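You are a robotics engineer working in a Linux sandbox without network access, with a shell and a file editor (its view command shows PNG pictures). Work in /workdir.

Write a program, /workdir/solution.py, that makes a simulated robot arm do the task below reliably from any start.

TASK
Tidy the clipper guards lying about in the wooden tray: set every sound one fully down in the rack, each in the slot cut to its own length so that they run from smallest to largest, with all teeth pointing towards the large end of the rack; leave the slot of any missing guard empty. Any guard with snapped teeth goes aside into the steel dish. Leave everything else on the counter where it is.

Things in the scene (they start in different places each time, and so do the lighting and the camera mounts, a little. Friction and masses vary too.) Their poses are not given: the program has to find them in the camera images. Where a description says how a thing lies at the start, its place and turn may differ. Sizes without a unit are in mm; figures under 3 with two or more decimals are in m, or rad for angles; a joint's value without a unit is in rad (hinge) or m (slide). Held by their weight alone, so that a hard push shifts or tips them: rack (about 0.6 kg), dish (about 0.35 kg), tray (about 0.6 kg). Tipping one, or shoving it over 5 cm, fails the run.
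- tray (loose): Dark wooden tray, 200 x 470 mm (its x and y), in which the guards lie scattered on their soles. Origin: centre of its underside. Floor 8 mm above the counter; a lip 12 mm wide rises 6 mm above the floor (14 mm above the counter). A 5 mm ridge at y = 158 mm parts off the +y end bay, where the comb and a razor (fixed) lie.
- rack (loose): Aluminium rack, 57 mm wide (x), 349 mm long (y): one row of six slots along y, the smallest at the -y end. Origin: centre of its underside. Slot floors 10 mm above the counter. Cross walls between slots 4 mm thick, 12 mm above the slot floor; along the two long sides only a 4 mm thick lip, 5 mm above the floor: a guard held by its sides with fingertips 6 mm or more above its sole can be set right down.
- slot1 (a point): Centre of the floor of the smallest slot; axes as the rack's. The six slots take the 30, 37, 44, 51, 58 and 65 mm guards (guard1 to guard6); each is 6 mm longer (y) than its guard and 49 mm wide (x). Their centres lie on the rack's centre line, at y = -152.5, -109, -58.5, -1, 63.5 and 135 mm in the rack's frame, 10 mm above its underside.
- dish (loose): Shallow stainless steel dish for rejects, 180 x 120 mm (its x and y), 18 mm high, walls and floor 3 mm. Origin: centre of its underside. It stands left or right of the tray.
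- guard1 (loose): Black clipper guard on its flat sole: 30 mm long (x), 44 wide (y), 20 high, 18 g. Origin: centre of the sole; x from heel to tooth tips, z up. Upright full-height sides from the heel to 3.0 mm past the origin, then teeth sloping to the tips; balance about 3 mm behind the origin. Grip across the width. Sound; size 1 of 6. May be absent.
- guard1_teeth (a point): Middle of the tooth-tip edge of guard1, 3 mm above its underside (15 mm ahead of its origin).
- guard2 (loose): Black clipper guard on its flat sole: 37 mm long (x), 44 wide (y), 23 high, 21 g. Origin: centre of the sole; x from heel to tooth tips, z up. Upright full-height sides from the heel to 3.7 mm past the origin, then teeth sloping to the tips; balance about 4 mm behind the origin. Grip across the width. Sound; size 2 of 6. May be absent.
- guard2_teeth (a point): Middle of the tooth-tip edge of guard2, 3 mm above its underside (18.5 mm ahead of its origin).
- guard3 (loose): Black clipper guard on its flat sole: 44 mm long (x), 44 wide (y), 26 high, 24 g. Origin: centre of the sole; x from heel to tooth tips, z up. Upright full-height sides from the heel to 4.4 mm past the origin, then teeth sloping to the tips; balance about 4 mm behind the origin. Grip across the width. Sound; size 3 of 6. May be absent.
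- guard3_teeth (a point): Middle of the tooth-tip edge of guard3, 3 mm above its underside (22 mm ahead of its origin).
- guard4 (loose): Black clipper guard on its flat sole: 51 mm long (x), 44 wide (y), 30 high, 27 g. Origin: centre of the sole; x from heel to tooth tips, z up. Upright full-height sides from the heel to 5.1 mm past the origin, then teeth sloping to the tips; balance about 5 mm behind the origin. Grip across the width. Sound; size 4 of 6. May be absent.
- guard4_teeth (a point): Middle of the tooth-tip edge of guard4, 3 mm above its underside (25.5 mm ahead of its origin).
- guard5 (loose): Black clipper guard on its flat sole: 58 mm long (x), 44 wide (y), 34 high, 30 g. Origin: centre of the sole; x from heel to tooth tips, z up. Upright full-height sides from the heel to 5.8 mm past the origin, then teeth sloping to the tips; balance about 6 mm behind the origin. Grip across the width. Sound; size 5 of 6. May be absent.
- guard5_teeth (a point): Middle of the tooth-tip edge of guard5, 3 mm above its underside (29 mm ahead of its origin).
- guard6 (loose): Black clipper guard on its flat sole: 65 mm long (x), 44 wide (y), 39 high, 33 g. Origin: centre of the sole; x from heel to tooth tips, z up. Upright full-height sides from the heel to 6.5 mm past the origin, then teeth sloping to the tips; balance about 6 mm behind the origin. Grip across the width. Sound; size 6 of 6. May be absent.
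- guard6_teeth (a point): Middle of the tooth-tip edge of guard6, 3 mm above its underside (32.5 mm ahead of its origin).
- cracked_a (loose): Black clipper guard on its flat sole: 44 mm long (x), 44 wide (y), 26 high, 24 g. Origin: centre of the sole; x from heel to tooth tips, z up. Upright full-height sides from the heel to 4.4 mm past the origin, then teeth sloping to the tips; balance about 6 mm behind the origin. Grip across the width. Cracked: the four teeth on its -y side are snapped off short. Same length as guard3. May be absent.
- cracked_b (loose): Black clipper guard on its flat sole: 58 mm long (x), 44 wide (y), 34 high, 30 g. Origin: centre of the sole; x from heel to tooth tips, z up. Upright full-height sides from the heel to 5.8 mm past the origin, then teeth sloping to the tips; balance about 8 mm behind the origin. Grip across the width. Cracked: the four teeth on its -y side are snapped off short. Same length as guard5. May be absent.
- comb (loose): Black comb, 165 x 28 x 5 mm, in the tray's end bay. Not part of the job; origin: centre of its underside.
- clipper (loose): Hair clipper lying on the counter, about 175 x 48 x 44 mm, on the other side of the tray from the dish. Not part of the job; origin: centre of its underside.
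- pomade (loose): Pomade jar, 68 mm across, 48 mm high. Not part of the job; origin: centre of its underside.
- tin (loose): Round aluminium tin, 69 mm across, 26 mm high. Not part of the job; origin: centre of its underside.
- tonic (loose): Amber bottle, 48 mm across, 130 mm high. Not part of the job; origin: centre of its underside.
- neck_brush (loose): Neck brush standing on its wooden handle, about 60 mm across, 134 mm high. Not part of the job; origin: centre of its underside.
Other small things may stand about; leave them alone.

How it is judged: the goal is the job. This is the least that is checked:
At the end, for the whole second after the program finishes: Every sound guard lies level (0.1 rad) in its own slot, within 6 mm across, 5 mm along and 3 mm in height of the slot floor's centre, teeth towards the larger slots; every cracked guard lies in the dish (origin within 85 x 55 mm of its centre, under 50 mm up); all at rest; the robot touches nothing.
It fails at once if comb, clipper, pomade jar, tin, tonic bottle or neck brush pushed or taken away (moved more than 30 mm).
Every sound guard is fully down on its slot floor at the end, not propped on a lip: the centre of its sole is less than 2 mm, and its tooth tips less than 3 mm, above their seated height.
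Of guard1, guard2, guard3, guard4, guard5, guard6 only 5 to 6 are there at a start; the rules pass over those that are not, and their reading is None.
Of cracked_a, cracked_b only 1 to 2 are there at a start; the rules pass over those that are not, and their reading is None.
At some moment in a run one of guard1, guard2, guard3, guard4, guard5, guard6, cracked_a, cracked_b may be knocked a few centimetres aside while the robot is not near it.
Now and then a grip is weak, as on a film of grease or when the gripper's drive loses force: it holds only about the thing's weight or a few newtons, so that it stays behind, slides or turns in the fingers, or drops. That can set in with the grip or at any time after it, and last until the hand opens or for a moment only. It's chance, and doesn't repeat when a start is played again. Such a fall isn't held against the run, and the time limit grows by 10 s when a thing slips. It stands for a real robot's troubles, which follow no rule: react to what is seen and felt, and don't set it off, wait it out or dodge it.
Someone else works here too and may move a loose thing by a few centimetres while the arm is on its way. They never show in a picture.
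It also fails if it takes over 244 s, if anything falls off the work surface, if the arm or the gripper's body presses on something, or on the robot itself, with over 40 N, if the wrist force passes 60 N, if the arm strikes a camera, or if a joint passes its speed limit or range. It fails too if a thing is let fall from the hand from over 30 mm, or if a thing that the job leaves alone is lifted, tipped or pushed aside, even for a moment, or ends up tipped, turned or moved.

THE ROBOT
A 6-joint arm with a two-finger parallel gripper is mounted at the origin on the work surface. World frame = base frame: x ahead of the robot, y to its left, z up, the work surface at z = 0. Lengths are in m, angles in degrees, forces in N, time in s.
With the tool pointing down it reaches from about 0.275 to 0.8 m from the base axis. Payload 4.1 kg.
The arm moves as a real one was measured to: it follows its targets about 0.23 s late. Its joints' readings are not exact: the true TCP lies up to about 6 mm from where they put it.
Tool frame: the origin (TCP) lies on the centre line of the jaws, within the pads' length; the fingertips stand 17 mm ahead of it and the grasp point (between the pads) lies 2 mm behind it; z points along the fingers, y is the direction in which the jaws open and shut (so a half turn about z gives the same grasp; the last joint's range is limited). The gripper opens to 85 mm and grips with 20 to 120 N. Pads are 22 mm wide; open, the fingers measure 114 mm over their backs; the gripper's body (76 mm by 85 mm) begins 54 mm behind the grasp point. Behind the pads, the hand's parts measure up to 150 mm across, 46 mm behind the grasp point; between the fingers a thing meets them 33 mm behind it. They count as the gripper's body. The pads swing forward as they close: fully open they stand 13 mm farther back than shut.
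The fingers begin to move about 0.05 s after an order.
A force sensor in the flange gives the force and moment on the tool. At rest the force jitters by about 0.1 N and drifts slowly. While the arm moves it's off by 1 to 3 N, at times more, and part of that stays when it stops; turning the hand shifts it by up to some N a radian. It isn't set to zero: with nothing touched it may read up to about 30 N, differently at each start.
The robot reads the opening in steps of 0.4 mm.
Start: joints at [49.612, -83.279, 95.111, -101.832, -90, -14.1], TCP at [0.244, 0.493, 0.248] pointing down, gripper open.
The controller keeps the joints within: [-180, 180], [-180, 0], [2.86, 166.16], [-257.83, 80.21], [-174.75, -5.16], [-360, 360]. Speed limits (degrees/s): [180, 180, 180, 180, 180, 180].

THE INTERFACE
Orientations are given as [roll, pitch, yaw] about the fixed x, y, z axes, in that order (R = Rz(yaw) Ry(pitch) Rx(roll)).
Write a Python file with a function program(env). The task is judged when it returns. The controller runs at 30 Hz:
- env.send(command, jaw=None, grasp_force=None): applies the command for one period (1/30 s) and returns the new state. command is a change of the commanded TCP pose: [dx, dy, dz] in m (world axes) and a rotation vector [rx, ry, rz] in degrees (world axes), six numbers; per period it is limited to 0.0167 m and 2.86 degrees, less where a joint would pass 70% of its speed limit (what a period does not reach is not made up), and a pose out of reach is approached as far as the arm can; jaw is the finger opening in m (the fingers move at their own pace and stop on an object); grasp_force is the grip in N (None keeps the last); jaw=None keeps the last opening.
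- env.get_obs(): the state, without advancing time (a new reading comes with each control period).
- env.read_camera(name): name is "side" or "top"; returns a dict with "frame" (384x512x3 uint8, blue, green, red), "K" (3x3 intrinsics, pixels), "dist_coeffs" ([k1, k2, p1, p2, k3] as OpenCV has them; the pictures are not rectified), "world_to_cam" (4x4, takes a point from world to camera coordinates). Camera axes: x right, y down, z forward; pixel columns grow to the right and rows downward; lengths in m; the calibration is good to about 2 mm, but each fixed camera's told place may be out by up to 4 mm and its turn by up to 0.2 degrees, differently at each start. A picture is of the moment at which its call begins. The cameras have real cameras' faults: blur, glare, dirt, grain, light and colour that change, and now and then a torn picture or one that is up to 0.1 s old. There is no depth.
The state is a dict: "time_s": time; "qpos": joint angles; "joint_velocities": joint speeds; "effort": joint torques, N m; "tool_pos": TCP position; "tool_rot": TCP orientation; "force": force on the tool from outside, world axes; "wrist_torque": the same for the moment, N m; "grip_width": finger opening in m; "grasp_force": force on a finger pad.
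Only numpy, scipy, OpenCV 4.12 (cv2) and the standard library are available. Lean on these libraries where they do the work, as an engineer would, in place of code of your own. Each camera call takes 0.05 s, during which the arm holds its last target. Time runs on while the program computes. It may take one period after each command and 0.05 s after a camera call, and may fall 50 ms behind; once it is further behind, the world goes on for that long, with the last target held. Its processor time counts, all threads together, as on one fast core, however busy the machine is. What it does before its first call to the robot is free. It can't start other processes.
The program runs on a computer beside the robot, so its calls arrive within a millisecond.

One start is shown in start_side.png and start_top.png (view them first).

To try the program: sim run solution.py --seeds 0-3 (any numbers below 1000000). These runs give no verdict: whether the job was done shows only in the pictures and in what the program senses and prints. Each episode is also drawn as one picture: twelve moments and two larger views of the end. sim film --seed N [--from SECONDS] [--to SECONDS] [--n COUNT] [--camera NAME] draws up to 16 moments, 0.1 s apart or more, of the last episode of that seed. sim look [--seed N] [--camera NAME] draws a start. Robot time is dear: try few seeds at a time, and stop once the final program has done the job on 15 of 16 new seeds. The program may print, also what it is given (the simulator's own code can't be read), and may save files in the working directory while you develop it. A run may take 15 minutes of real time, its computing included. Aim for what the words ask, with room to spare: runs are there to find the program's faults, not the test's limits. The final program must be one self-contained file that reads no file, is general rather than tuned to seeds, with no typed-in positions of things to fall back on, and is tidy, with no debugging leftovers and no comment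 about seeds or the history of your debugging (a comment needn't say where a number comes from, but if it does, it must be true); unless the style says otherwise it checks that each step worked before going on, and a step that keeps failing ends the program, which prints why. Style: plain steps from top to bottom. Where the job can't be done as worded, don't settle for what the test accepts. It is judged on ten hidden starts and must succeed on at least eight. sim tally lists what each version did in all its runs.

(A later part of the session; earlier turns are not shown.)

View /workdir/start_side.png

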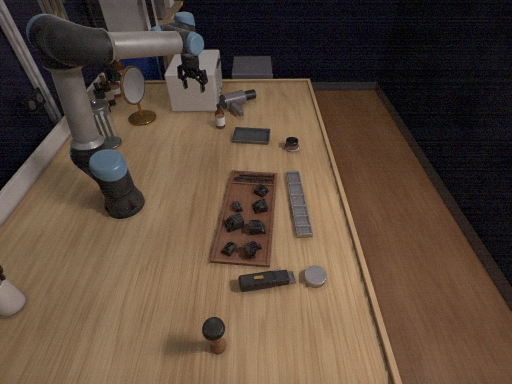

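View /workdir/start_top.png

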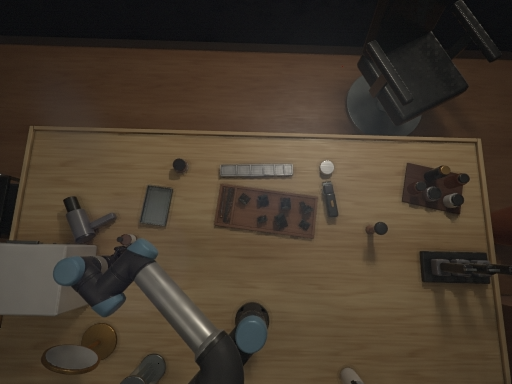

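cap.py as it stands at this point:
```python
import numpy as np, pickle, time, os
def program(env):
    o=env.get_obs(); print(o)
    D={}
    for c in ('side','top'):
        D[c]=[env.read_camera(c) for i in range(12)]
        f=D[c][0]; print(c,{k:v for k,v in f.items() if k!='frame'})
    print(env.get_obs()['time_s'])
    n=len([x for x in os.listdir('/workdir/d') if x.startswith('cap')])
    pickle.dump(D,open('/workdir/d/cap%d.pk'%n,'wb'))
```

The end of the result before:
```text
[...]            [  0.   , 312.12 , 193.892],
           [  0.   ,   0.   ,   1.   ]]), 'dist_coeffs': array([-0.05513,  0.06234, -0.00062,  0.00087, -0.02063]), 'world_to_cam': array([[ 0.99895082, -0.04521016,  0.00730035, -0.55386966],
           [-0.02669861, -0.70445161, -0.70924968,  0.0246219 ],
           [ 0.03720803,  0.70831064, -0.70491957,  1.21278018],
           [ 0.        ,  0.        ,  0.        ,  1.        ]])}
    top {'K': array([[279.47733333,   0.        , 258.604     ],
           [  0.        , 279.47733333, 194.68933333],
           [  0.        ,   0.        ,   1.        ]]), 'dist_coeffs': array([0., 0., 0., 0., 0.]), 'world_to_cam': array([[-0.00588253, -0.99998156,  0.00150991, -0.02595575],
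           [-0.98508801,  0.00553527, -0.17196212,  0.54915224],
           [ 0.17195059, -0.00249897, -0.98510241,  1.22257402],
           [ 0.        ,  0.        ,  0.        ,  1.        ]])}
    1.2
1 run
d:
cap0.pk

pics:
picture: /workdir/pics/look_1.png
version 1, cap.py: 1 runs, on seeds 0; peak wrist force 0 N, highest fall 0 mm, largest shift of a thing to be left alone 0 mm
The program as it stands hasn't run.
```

```bash
cd /workdir; cat > v.py <<'E'
import pickle,cv2,numpy as np
D=pickle.load(open('d/cap0.pk','rb'))
for c,(x0,y0,x1,y1) in (('side',(190,110,340,300)),('top',(130,140,350,250))):
    F=np.array([f['frame'] for f in D[c]]).astype(np.float32)
    print(F.mean((1,2)), F.std(0).mean())
    o=[cv2.resize(np.clip(a[y0:y1,x0:x1]*1.5,0,255).astype(np.uint8),None,fx=5,fy=5,interpolation=cv2.INTER_CUBIC) for a in (F[0],F.mean(0))]
    cv2.imwrite('d/%s.png'%c,np.hstack(o) if c=='side' else np.vstack(o))
E
python3 v.py
```

View /workdir/d/side.png

View /workdir/d/top.png

View /workdir/pics/look_1.png

```text
[[ 83.69247  104.22552  131.93336 ]
 [ 82.74947  103.08199  130.5885  ]
 [ 83.68814  104.2241   131.93172 ]
 [101.79379  126.004295 155.72641 ]
 [ 83.68913  104.22498  131.92975 ]
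 [ 84.188225 104.832886 132.63628 ]
 [ 83.68969  104.226074 131.9315  ]
 [ 83.69152  104.227196 131.93233 ]
 [ 93.85425  116.5917   145.9158  ]
 [ 83.69061  104.227684 131.93243 ]
 [ 86.11916  107.18845  135.36934 ]
 [ 83.690926 104.22715  131.92976 ]] 6.536105
[[ 85.28777  107.40035  132.9588  ]
 [ 85.28637  107.401245 132.96062 ]
 [ 85.289154 107.401306 132.96294 ]
 [ 87.85006  110.53046  136.6299  ]
 [ 85.28451  107.40147  132.95964 ]
 [ 85.287224 107.40249  132.95973 ]
 [ 86.157936 108.46468  134.21733 ]
 [ 79.86475  100.79578  125.06488 ]
 [ 86.28156  108.61175  134.39143 ]
 [ 85.284706 107.398926 132.96169 ]
 [ 85.28538  107.40143  132.96031 ]
 [ 85.28843  107.40127  132.96289 ]] 2.220622
```

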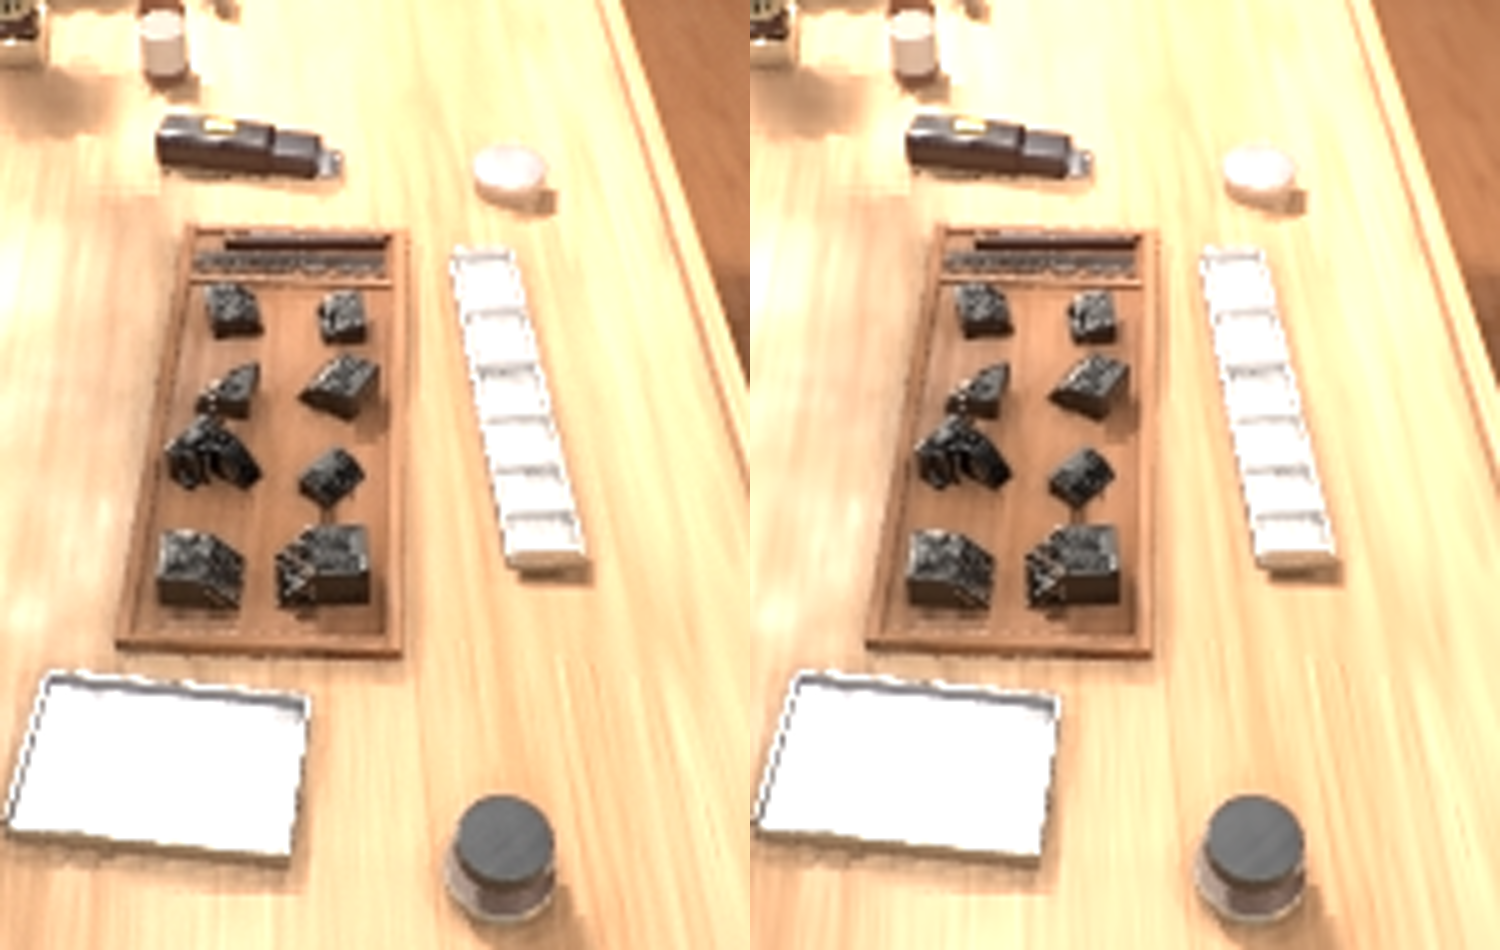

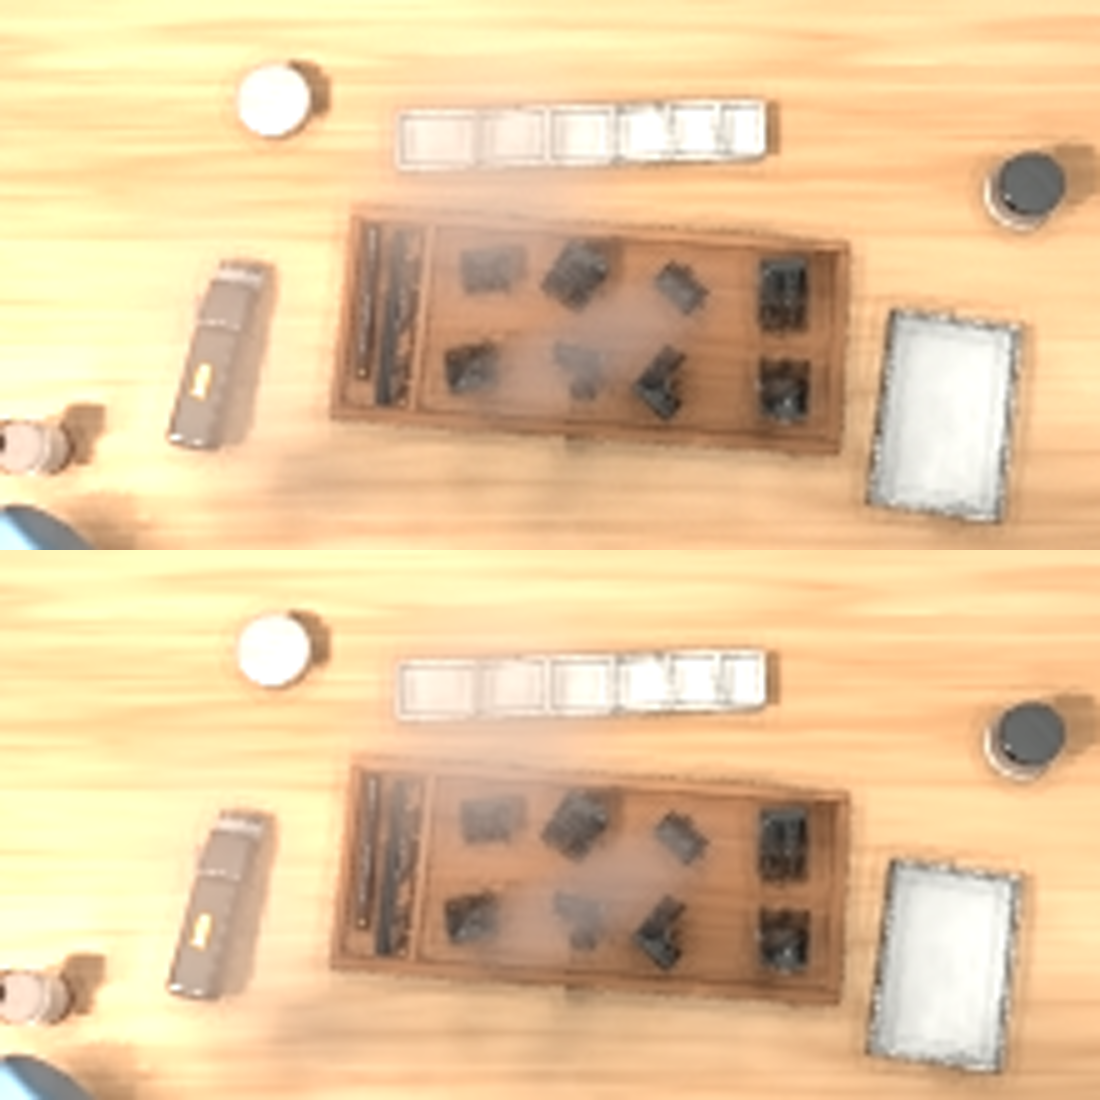

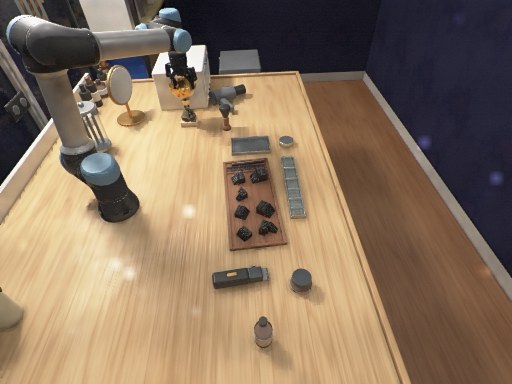

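```bash
cd /workdir; cat > cap.py <<'E'
import numpy as np, pickle, time, os
def program(env):
    D={}
    for c in ('side','top'):
        D[c]=[env.read_camera(c) for i in range(5)]
    key=int(D['side'][0]['frame'].astype(int).sum())
    pickle.dump(D,open('/workdir/d/new%d_%d.pk'%(time.time()*1000,key),'wb'))
E
for s in 1 2 3 4 5 6 7 8 9 10 11; do sim run cap.py --seeds $s | head -1; mv d/new*.pk d/cap$s.pk; done
cat > v.py <<'E'
import pickle,cv2,numpy as np
for c,(x0,y0,x1,y1) in (('side',(170,100,360,320)),('top',(110,130,390,270))):
  O=[]
  for s in range(12):
    D=pickle.load(open('d/cap%d.pk'%s,'rb'))
    F=np.median([f['frame'] for f in D[c]],0).astype(np.uint8)
    W=D[c][0]['world_to_cam'];print(c,s,(-W[:3,:3].T@W[:3,3]).round(3),D[c][0]['K'][0,0])
    O.append(cv2.resize(F[y0:y1,x0:x1],None,fx=2.4,fy=2.4,interpolation=cv2.INTER_CUBIC))
  n=4 if c=='side' else 3
  cv2.imwrite('d/%s.png'%c,np.vstack([np.hstack(O[i:i+n]) for i in range(0,12,n)]))
E
python3 v.py
```

View /workdir/d/side.png

View /workdir/d/top.png

```text
seed 1: ran (1.8 s)
seed 2: ran (1.8 s)
seed 3: ran (1.8 s)
seed 4: ran (1.8 s)
seed 5: ran (1.8 s)
seed 6: ran (1.8 s)
seed 7: ran (1.8 s)
seed 8: ran (1.8 s)
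seed 9: ran (1.8 s)
seed 10: ran (1.8 s)
seed 11: ran (1.8 s)
side 0 [ 0.509 -0.867  0.876] 312.56
side 1 [ 0.508 -0.852  0.891] 312.56
side 2 [ 0.504 -0.849  0.912] 312.56
side 3 [ 0.488 -0.845  0.876] 312.56
side 4 [ 0.524 -0.879  0.905] 312.56
side 5 [ 0.492 -0.855  0.895] 312.56
side 6 [ 0.51  -0.868  0.888] 312.56
side 7 [ 0.491 -0.872  0.896] 312.56
side 8 [ 0.524 -0.864  0.914] 312.56
side 9 [ 0.522 -0.851  0.9  ] 312.56
side 10 [ 0.526 -0.85   0.914] 312.56
side 11 [ 0.515 -0.869  0.917] 312.56
top 0 [ 0.331 -0.026  1.299] 279.4773333333333
top 1 [ 0.316 -0.016  1.321] 279.4773333333333
top 2 [0.325 0.002 1.325] 279.4773333333333
top 3 [ 0.338 -0.015  1.326] 279.4773333333333
top 4 [ 0.316 -0.029  1.326] 279.4773333333333
top 5 [ 0.324 -0.004  1.313] 279.4773333333333
top 6 [ 0.353 -0.03   1.314] 279.4773333333333
top 7 [ 0.313 -0.024  1.305] 279.4773333333333
top 8 [ 0.347 -0.006  1.316] 279.4773333333333
top 9 [ 0.324 -0.017  1.325] 279.4773333333333
top 10 [ 0.351 -0.024  1.331] 279.4773333333333
top 11 [ 0.323 -0.024  1.331] 279.4773333333333
```

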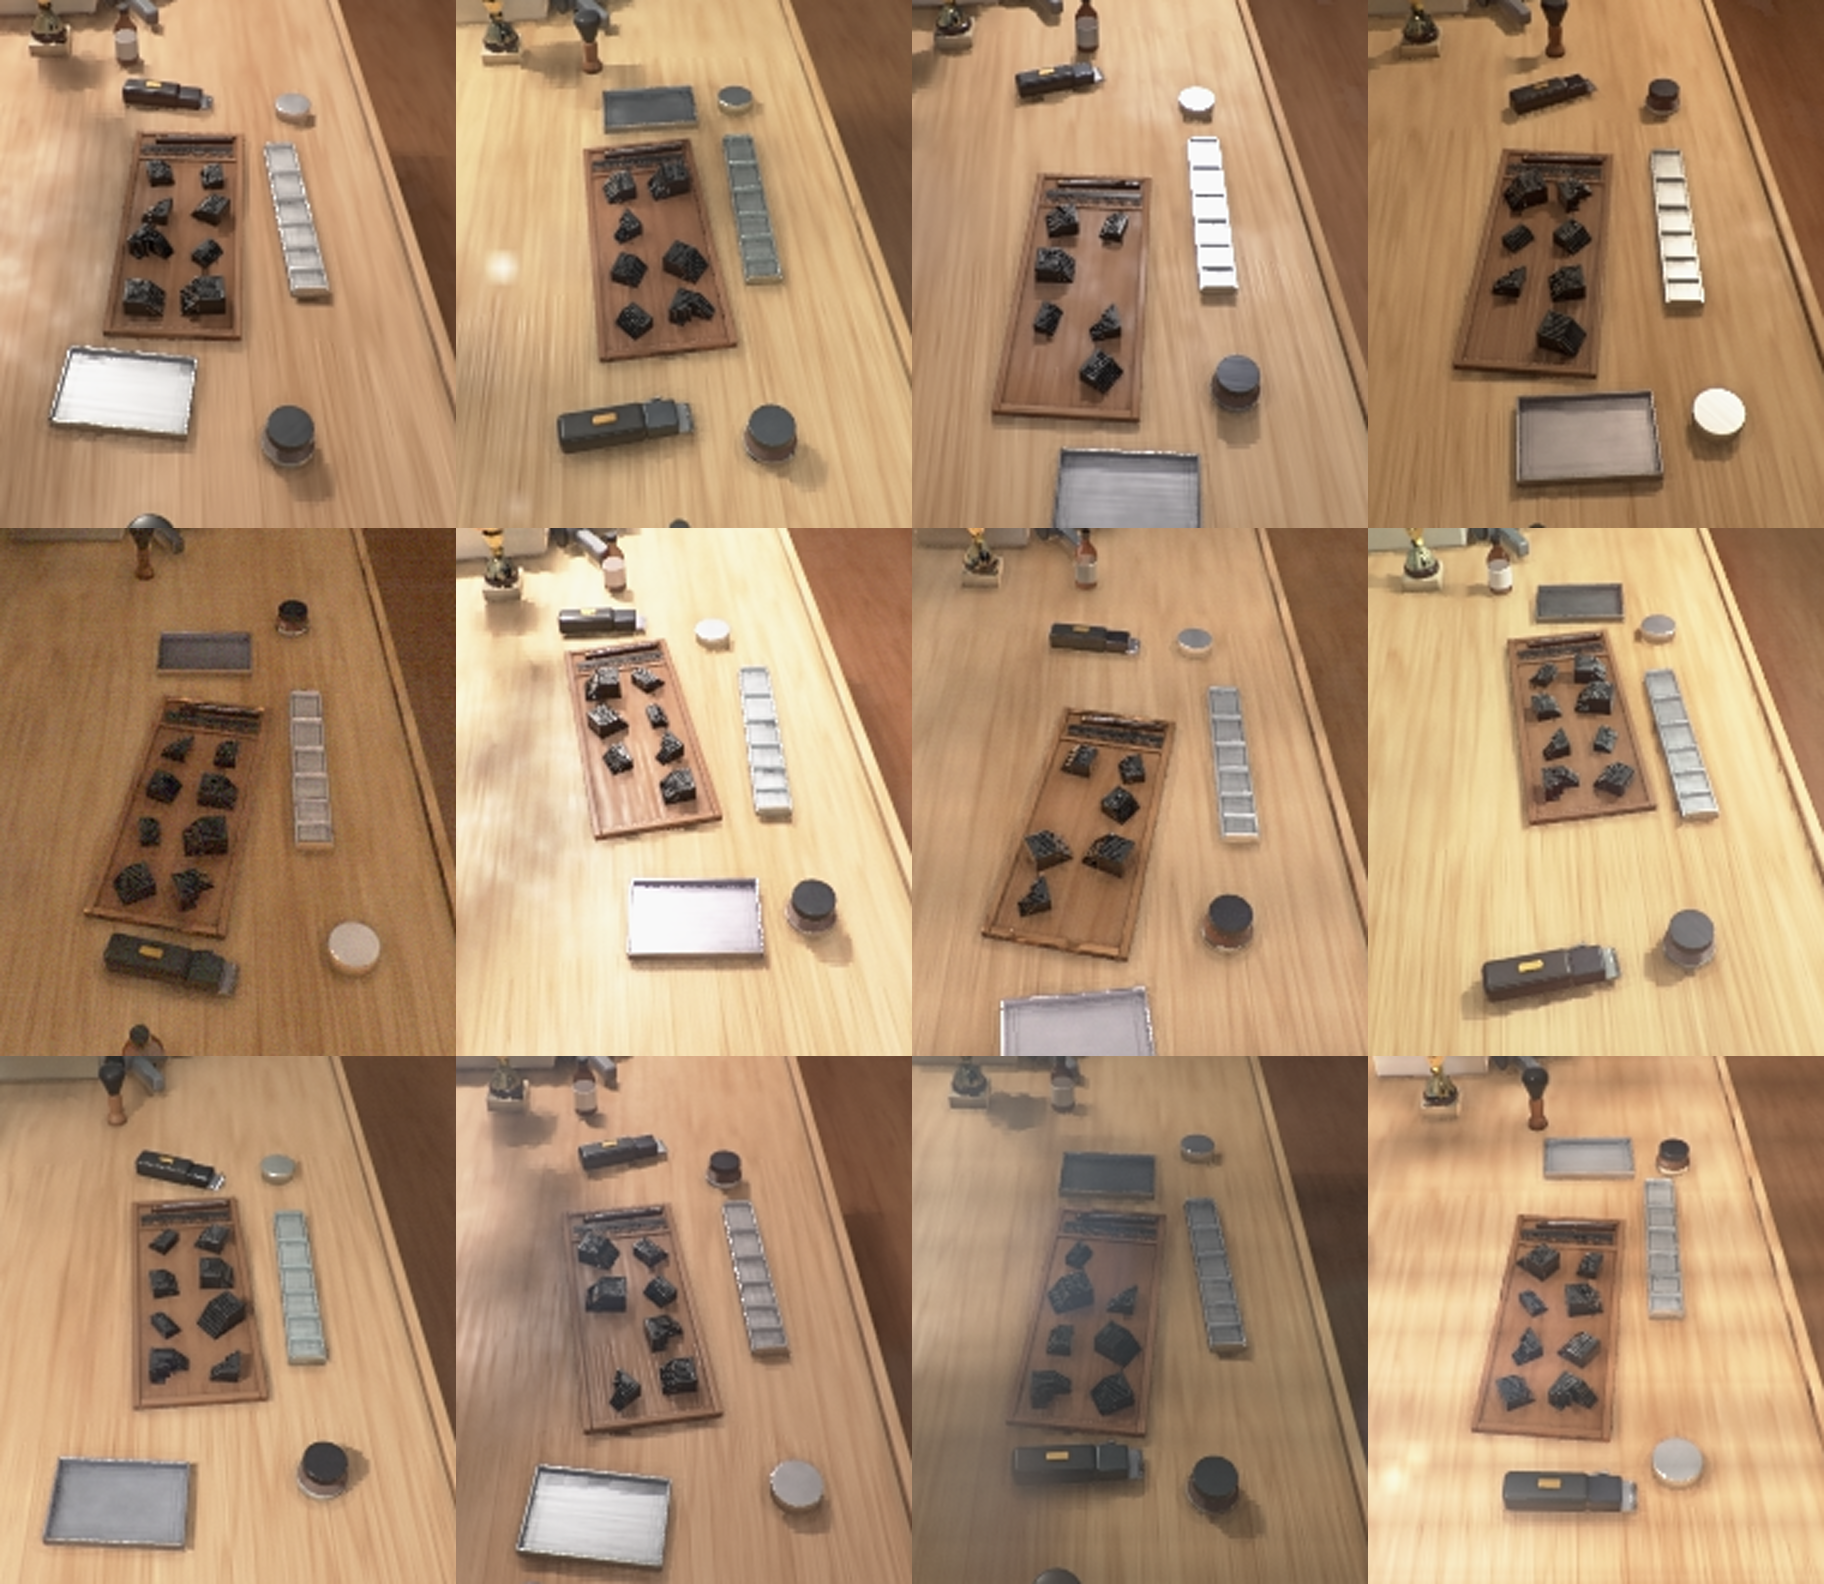

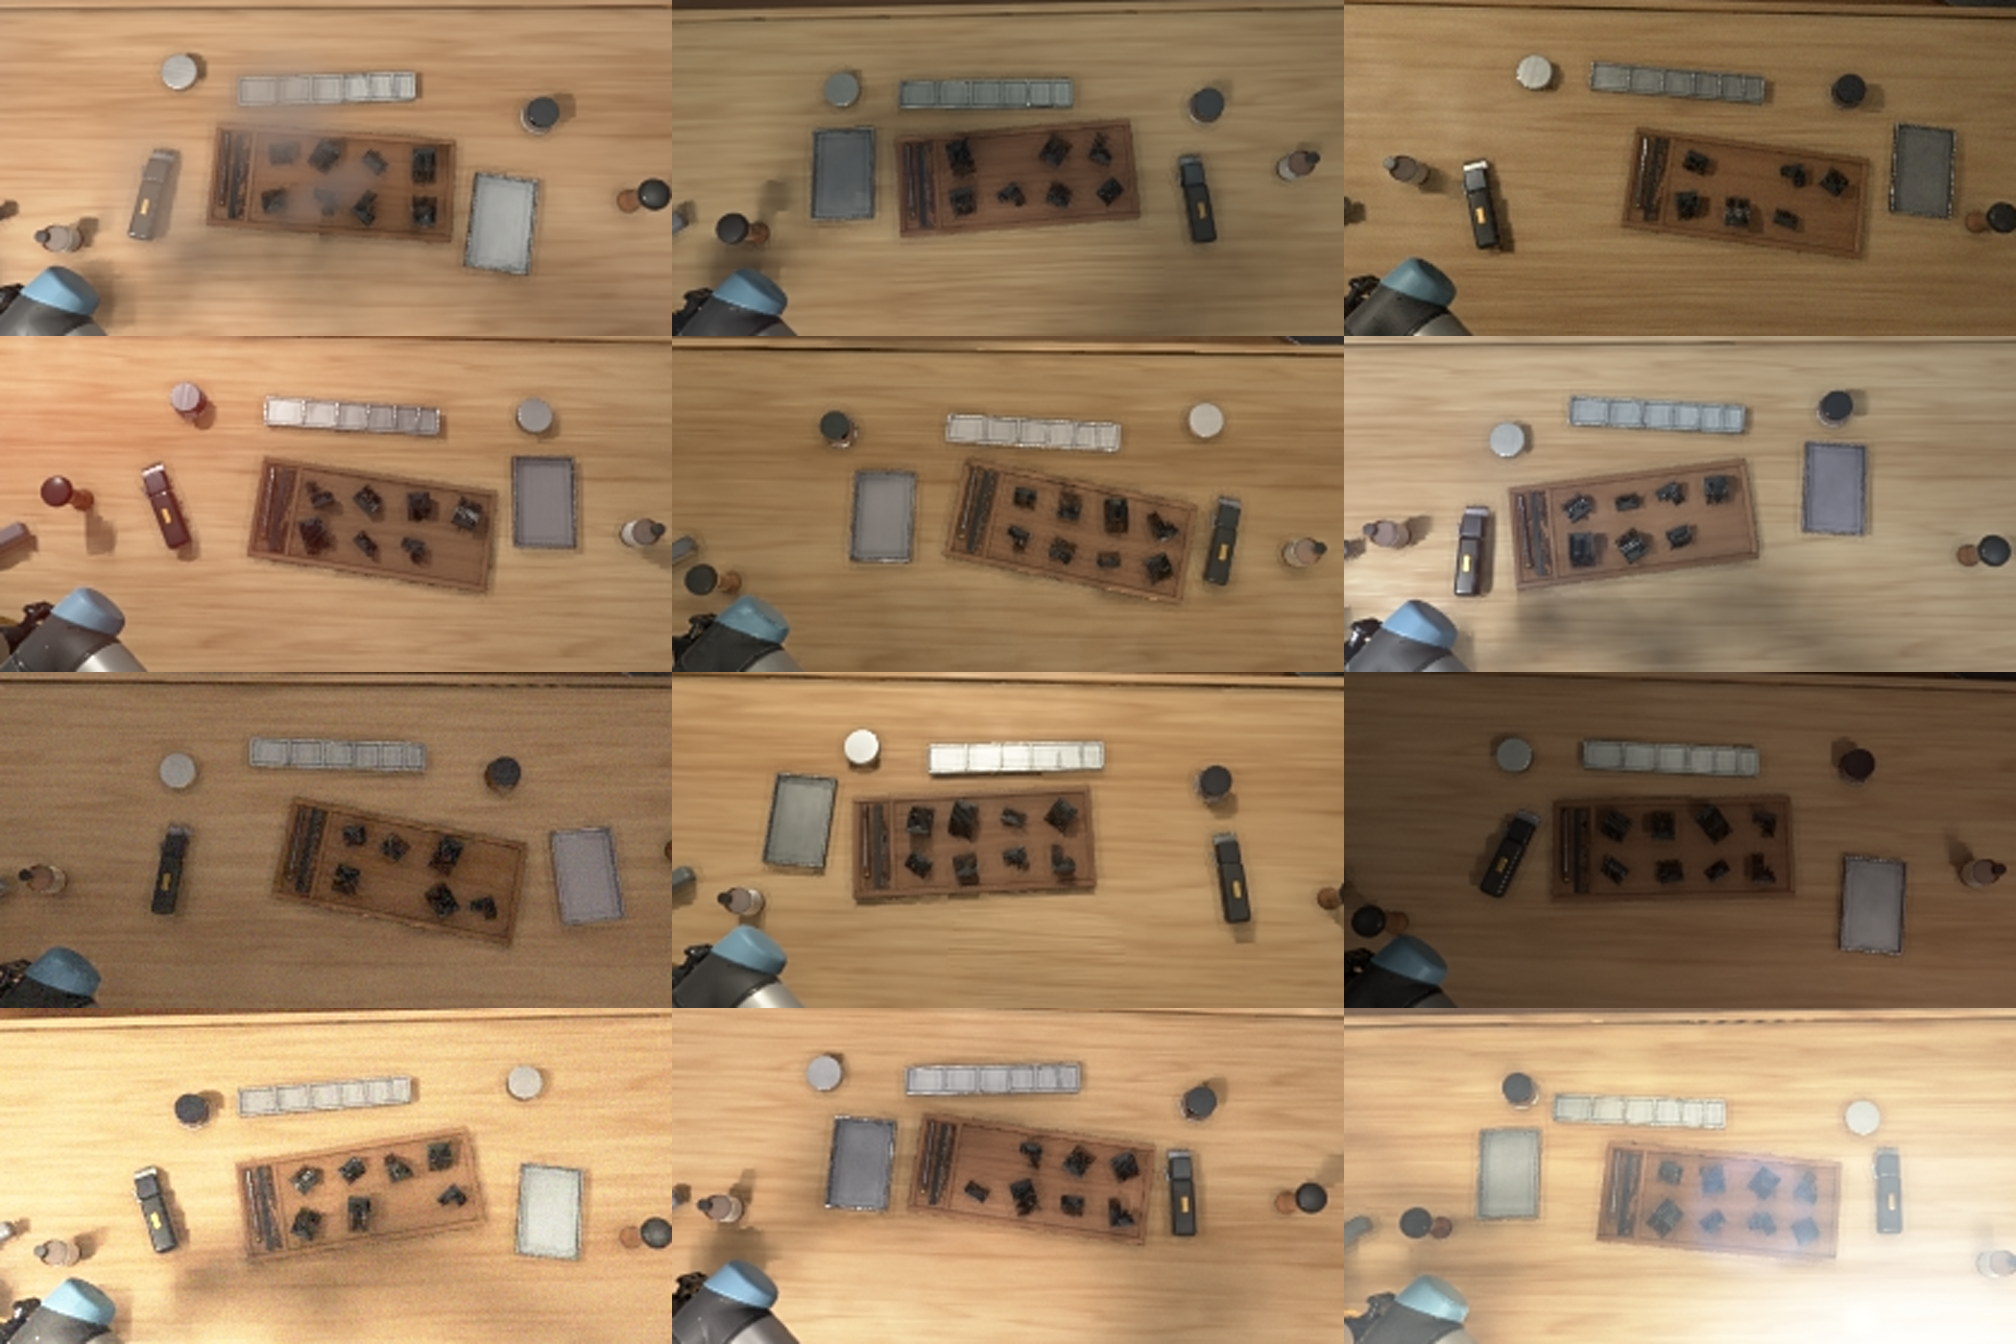

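```bash
cd /workdir; cat > v.py <<'E'
import pickle,cv2,numpy as np,sys
rows=[]
for s,c,(x0,y0) in ((0,'side',(210,155)),(5,'side',(212,135)),(7,'side',(225,140)),(4,'side',(205,185))):
    D=pickle.load(open('d/cap%d.pk'%s,'rb'))
    F=np.mean([f['frame'] for f in D[c]],0)[y0:y0+85,x0:x0+70]
    B,G,R=F.transpose(2,0,1)
    n=lambda a:np.dstack([np.clip((a-np.percentile(a,1))/(np.percentile(a,70)-np.percentile(a,1))*200,0,255)]*3)
    rows.append(np.vstack([np.clip(F/np.median(R)*190,0,255),n(R),n(R-B)]))
cv2.imwrite('d/side.png',cv2.resize(np.hstack(rows).astype(np.uint8),None,fx=6,fy=6,interpolation=cv2.INTER_NEAREST))
rows=[]
for s,c,(x0,y0) in ((0,'top',(212,180)),(5,'top',(195,180)),(7,'top',(200,175)),(11,'top',(228,180)),(6,'top',(235,180)),(8,'top',(210,175))):
    D=pickle.load(open('d/cap%d.pk'%s,'rb'))
    F=np.mean([f['frame'] for f in D[c]],0)[y0:y0+50,x0:x0+90]
    B,G,R=F.transpose(2,0,1)
    rows.append(np.hstack([np.clip(F/np.median(R)*190,0,255),n(R),n(R-B)]))
cv2.imwrite('d/top.png',cv2.resize(np.vstack(rows).astype(np.uint8),None,fx=6,fy=6,interpolation=cv2.INTER_NEAREST))
E
python3 v.py
```

View /workdir/d/side.png

View /workdir/d/top.png

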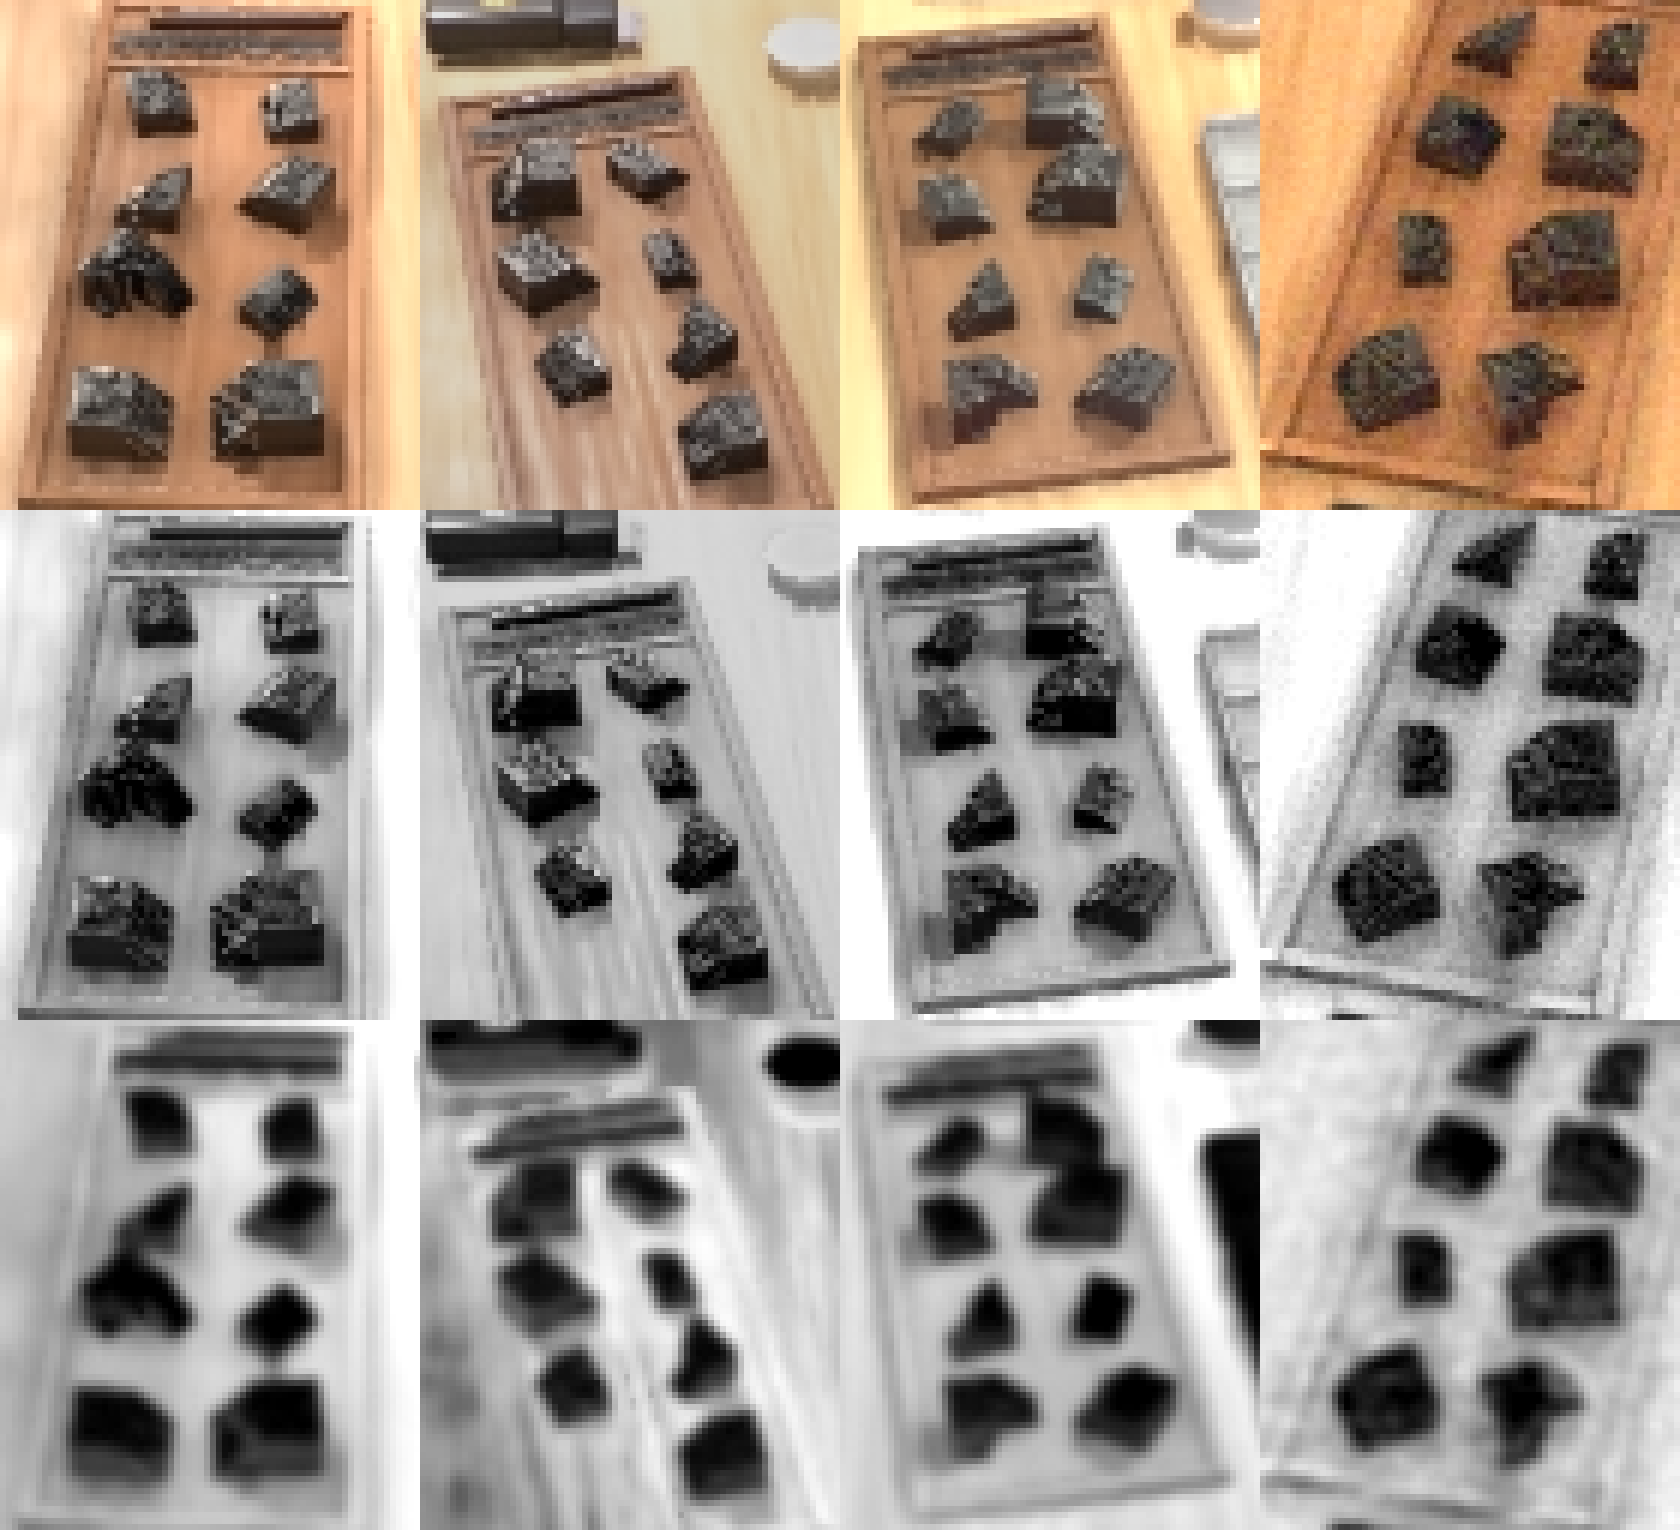

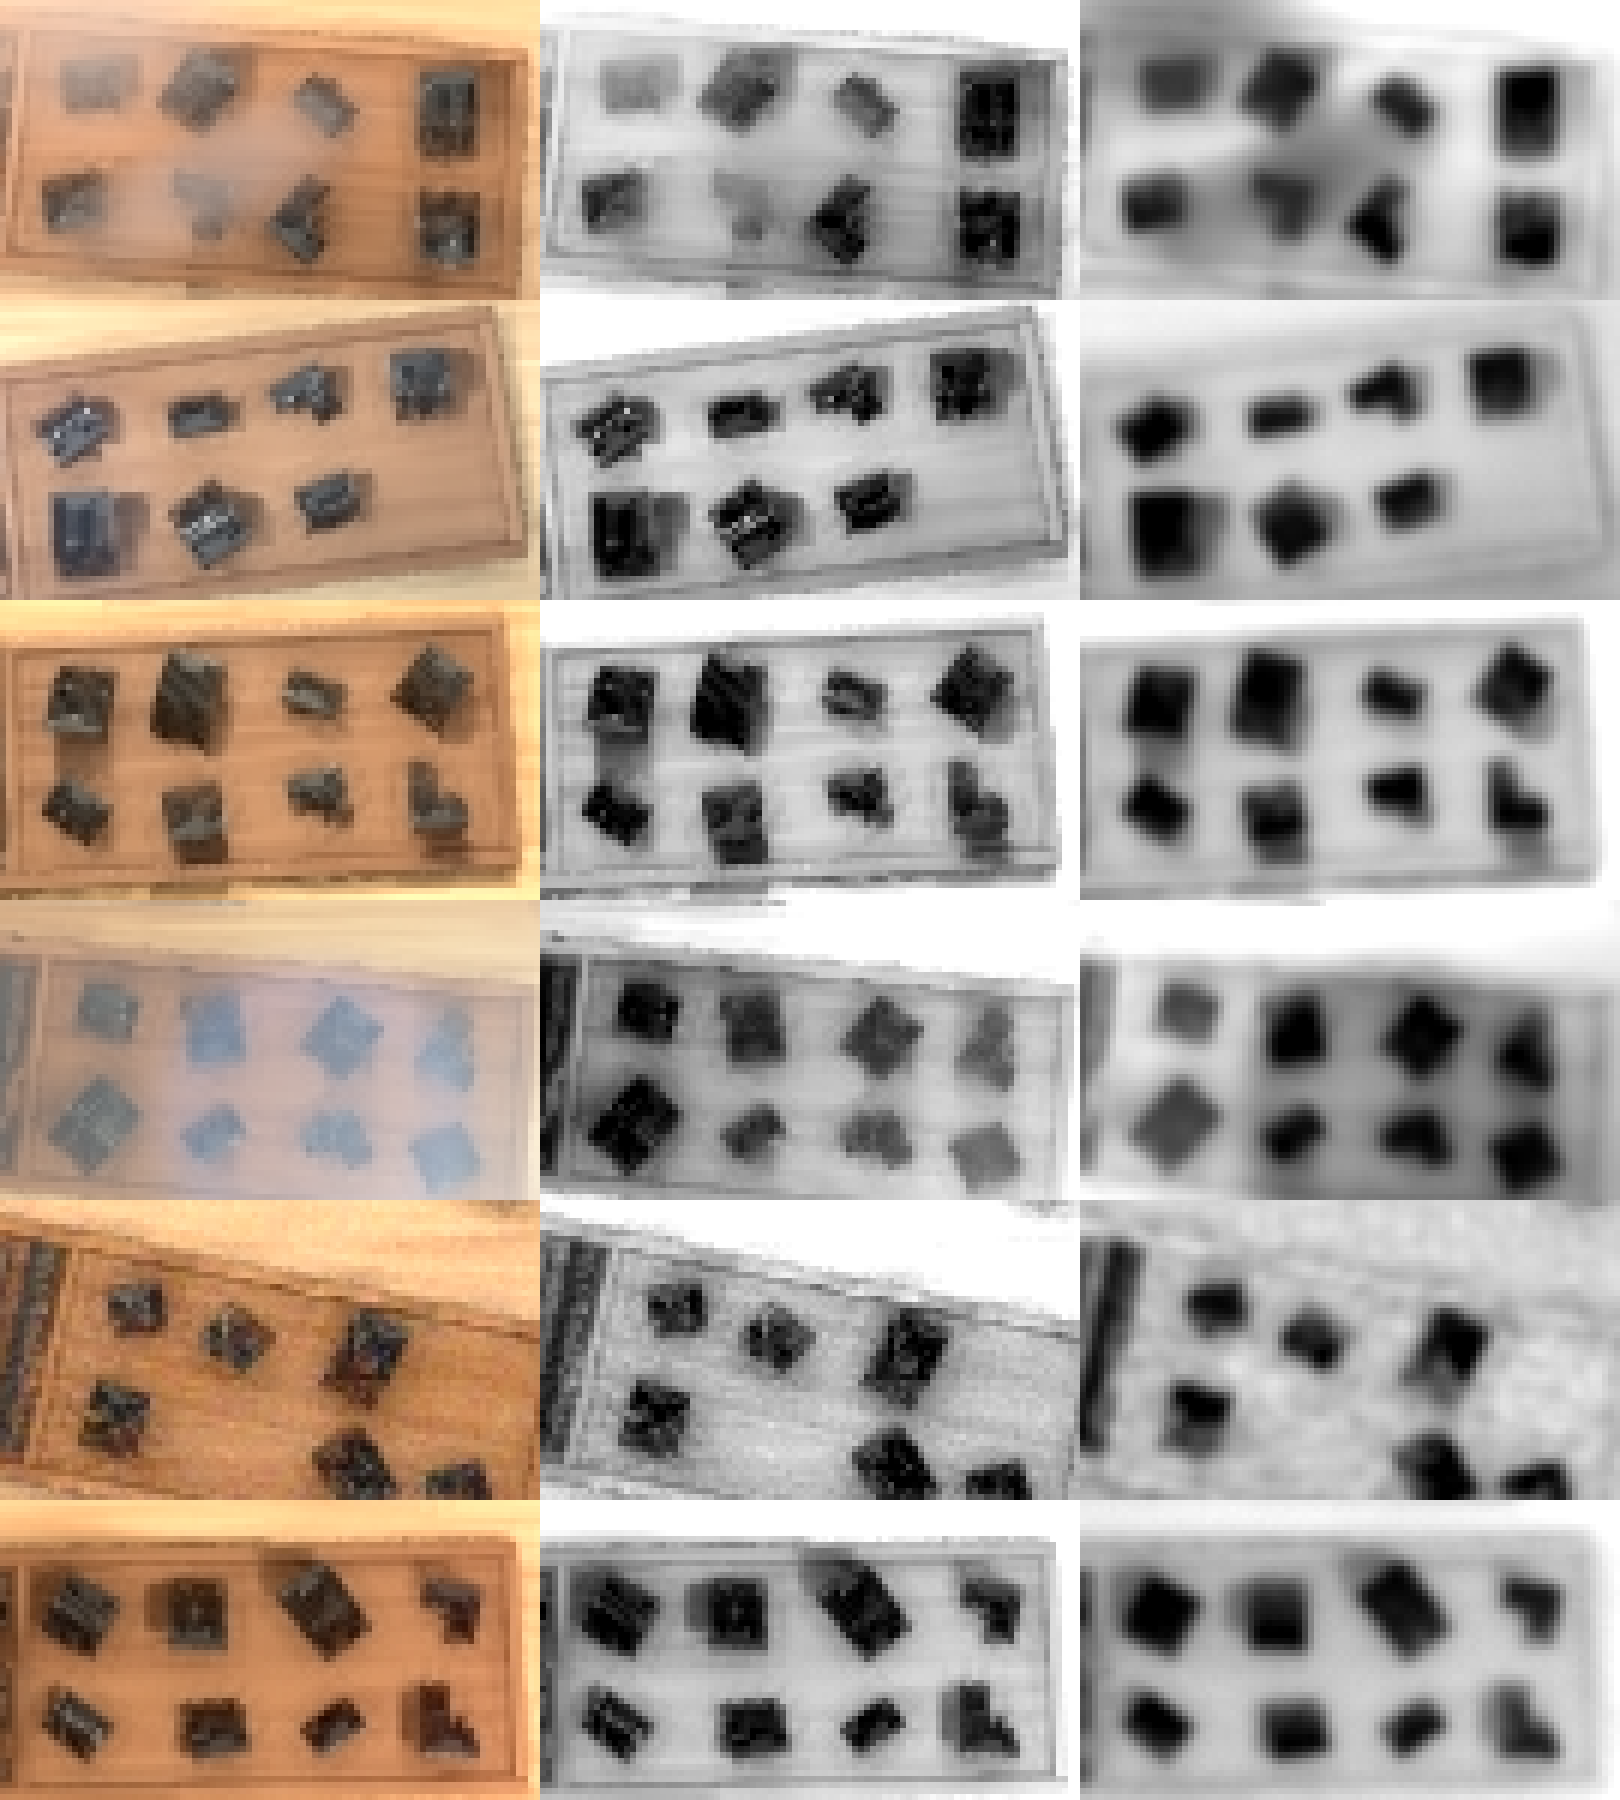

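```bash
cd /workdir; cat > ortho.py <<'E'
import pickle,cv2,numpy as np,sys
s=sys.argv[1]
D=pickle.load(open('d/cap%s.pk'%s,'rb'))
O=[]
for c in ('top','side'):
    f=D[c][0];F=np.mean([f['frame'] for f in D[c]],0).astype(np.uint8);W=f['world_to_cam']
    X,Y=np.meshgrid(np.arange(350,800,.5),np.arange(300,-300,-.5))
    P=np.dstack([X,Y,X*0+(20 if c=='top' else 8)]).reshape(-1,3)/1000
    uv=cv2.projectPoints(P,cv2.Rodrigues(W[:3,:3])[0],W[:3,3],f['K'],f['dist_coeffs'])[0].reshape(*X.shape,2).astype(np.float32)
    o=cv2.remap(F,uv,None,cv2.INTER_CUBIC)
    o[::100]=255;o[:,::100]=255
    O.append(o)
cv2.imwrite('d/o.png',np.hstack(O))
E
python3 ortho.py 7
```

View /workdir/d/o.png

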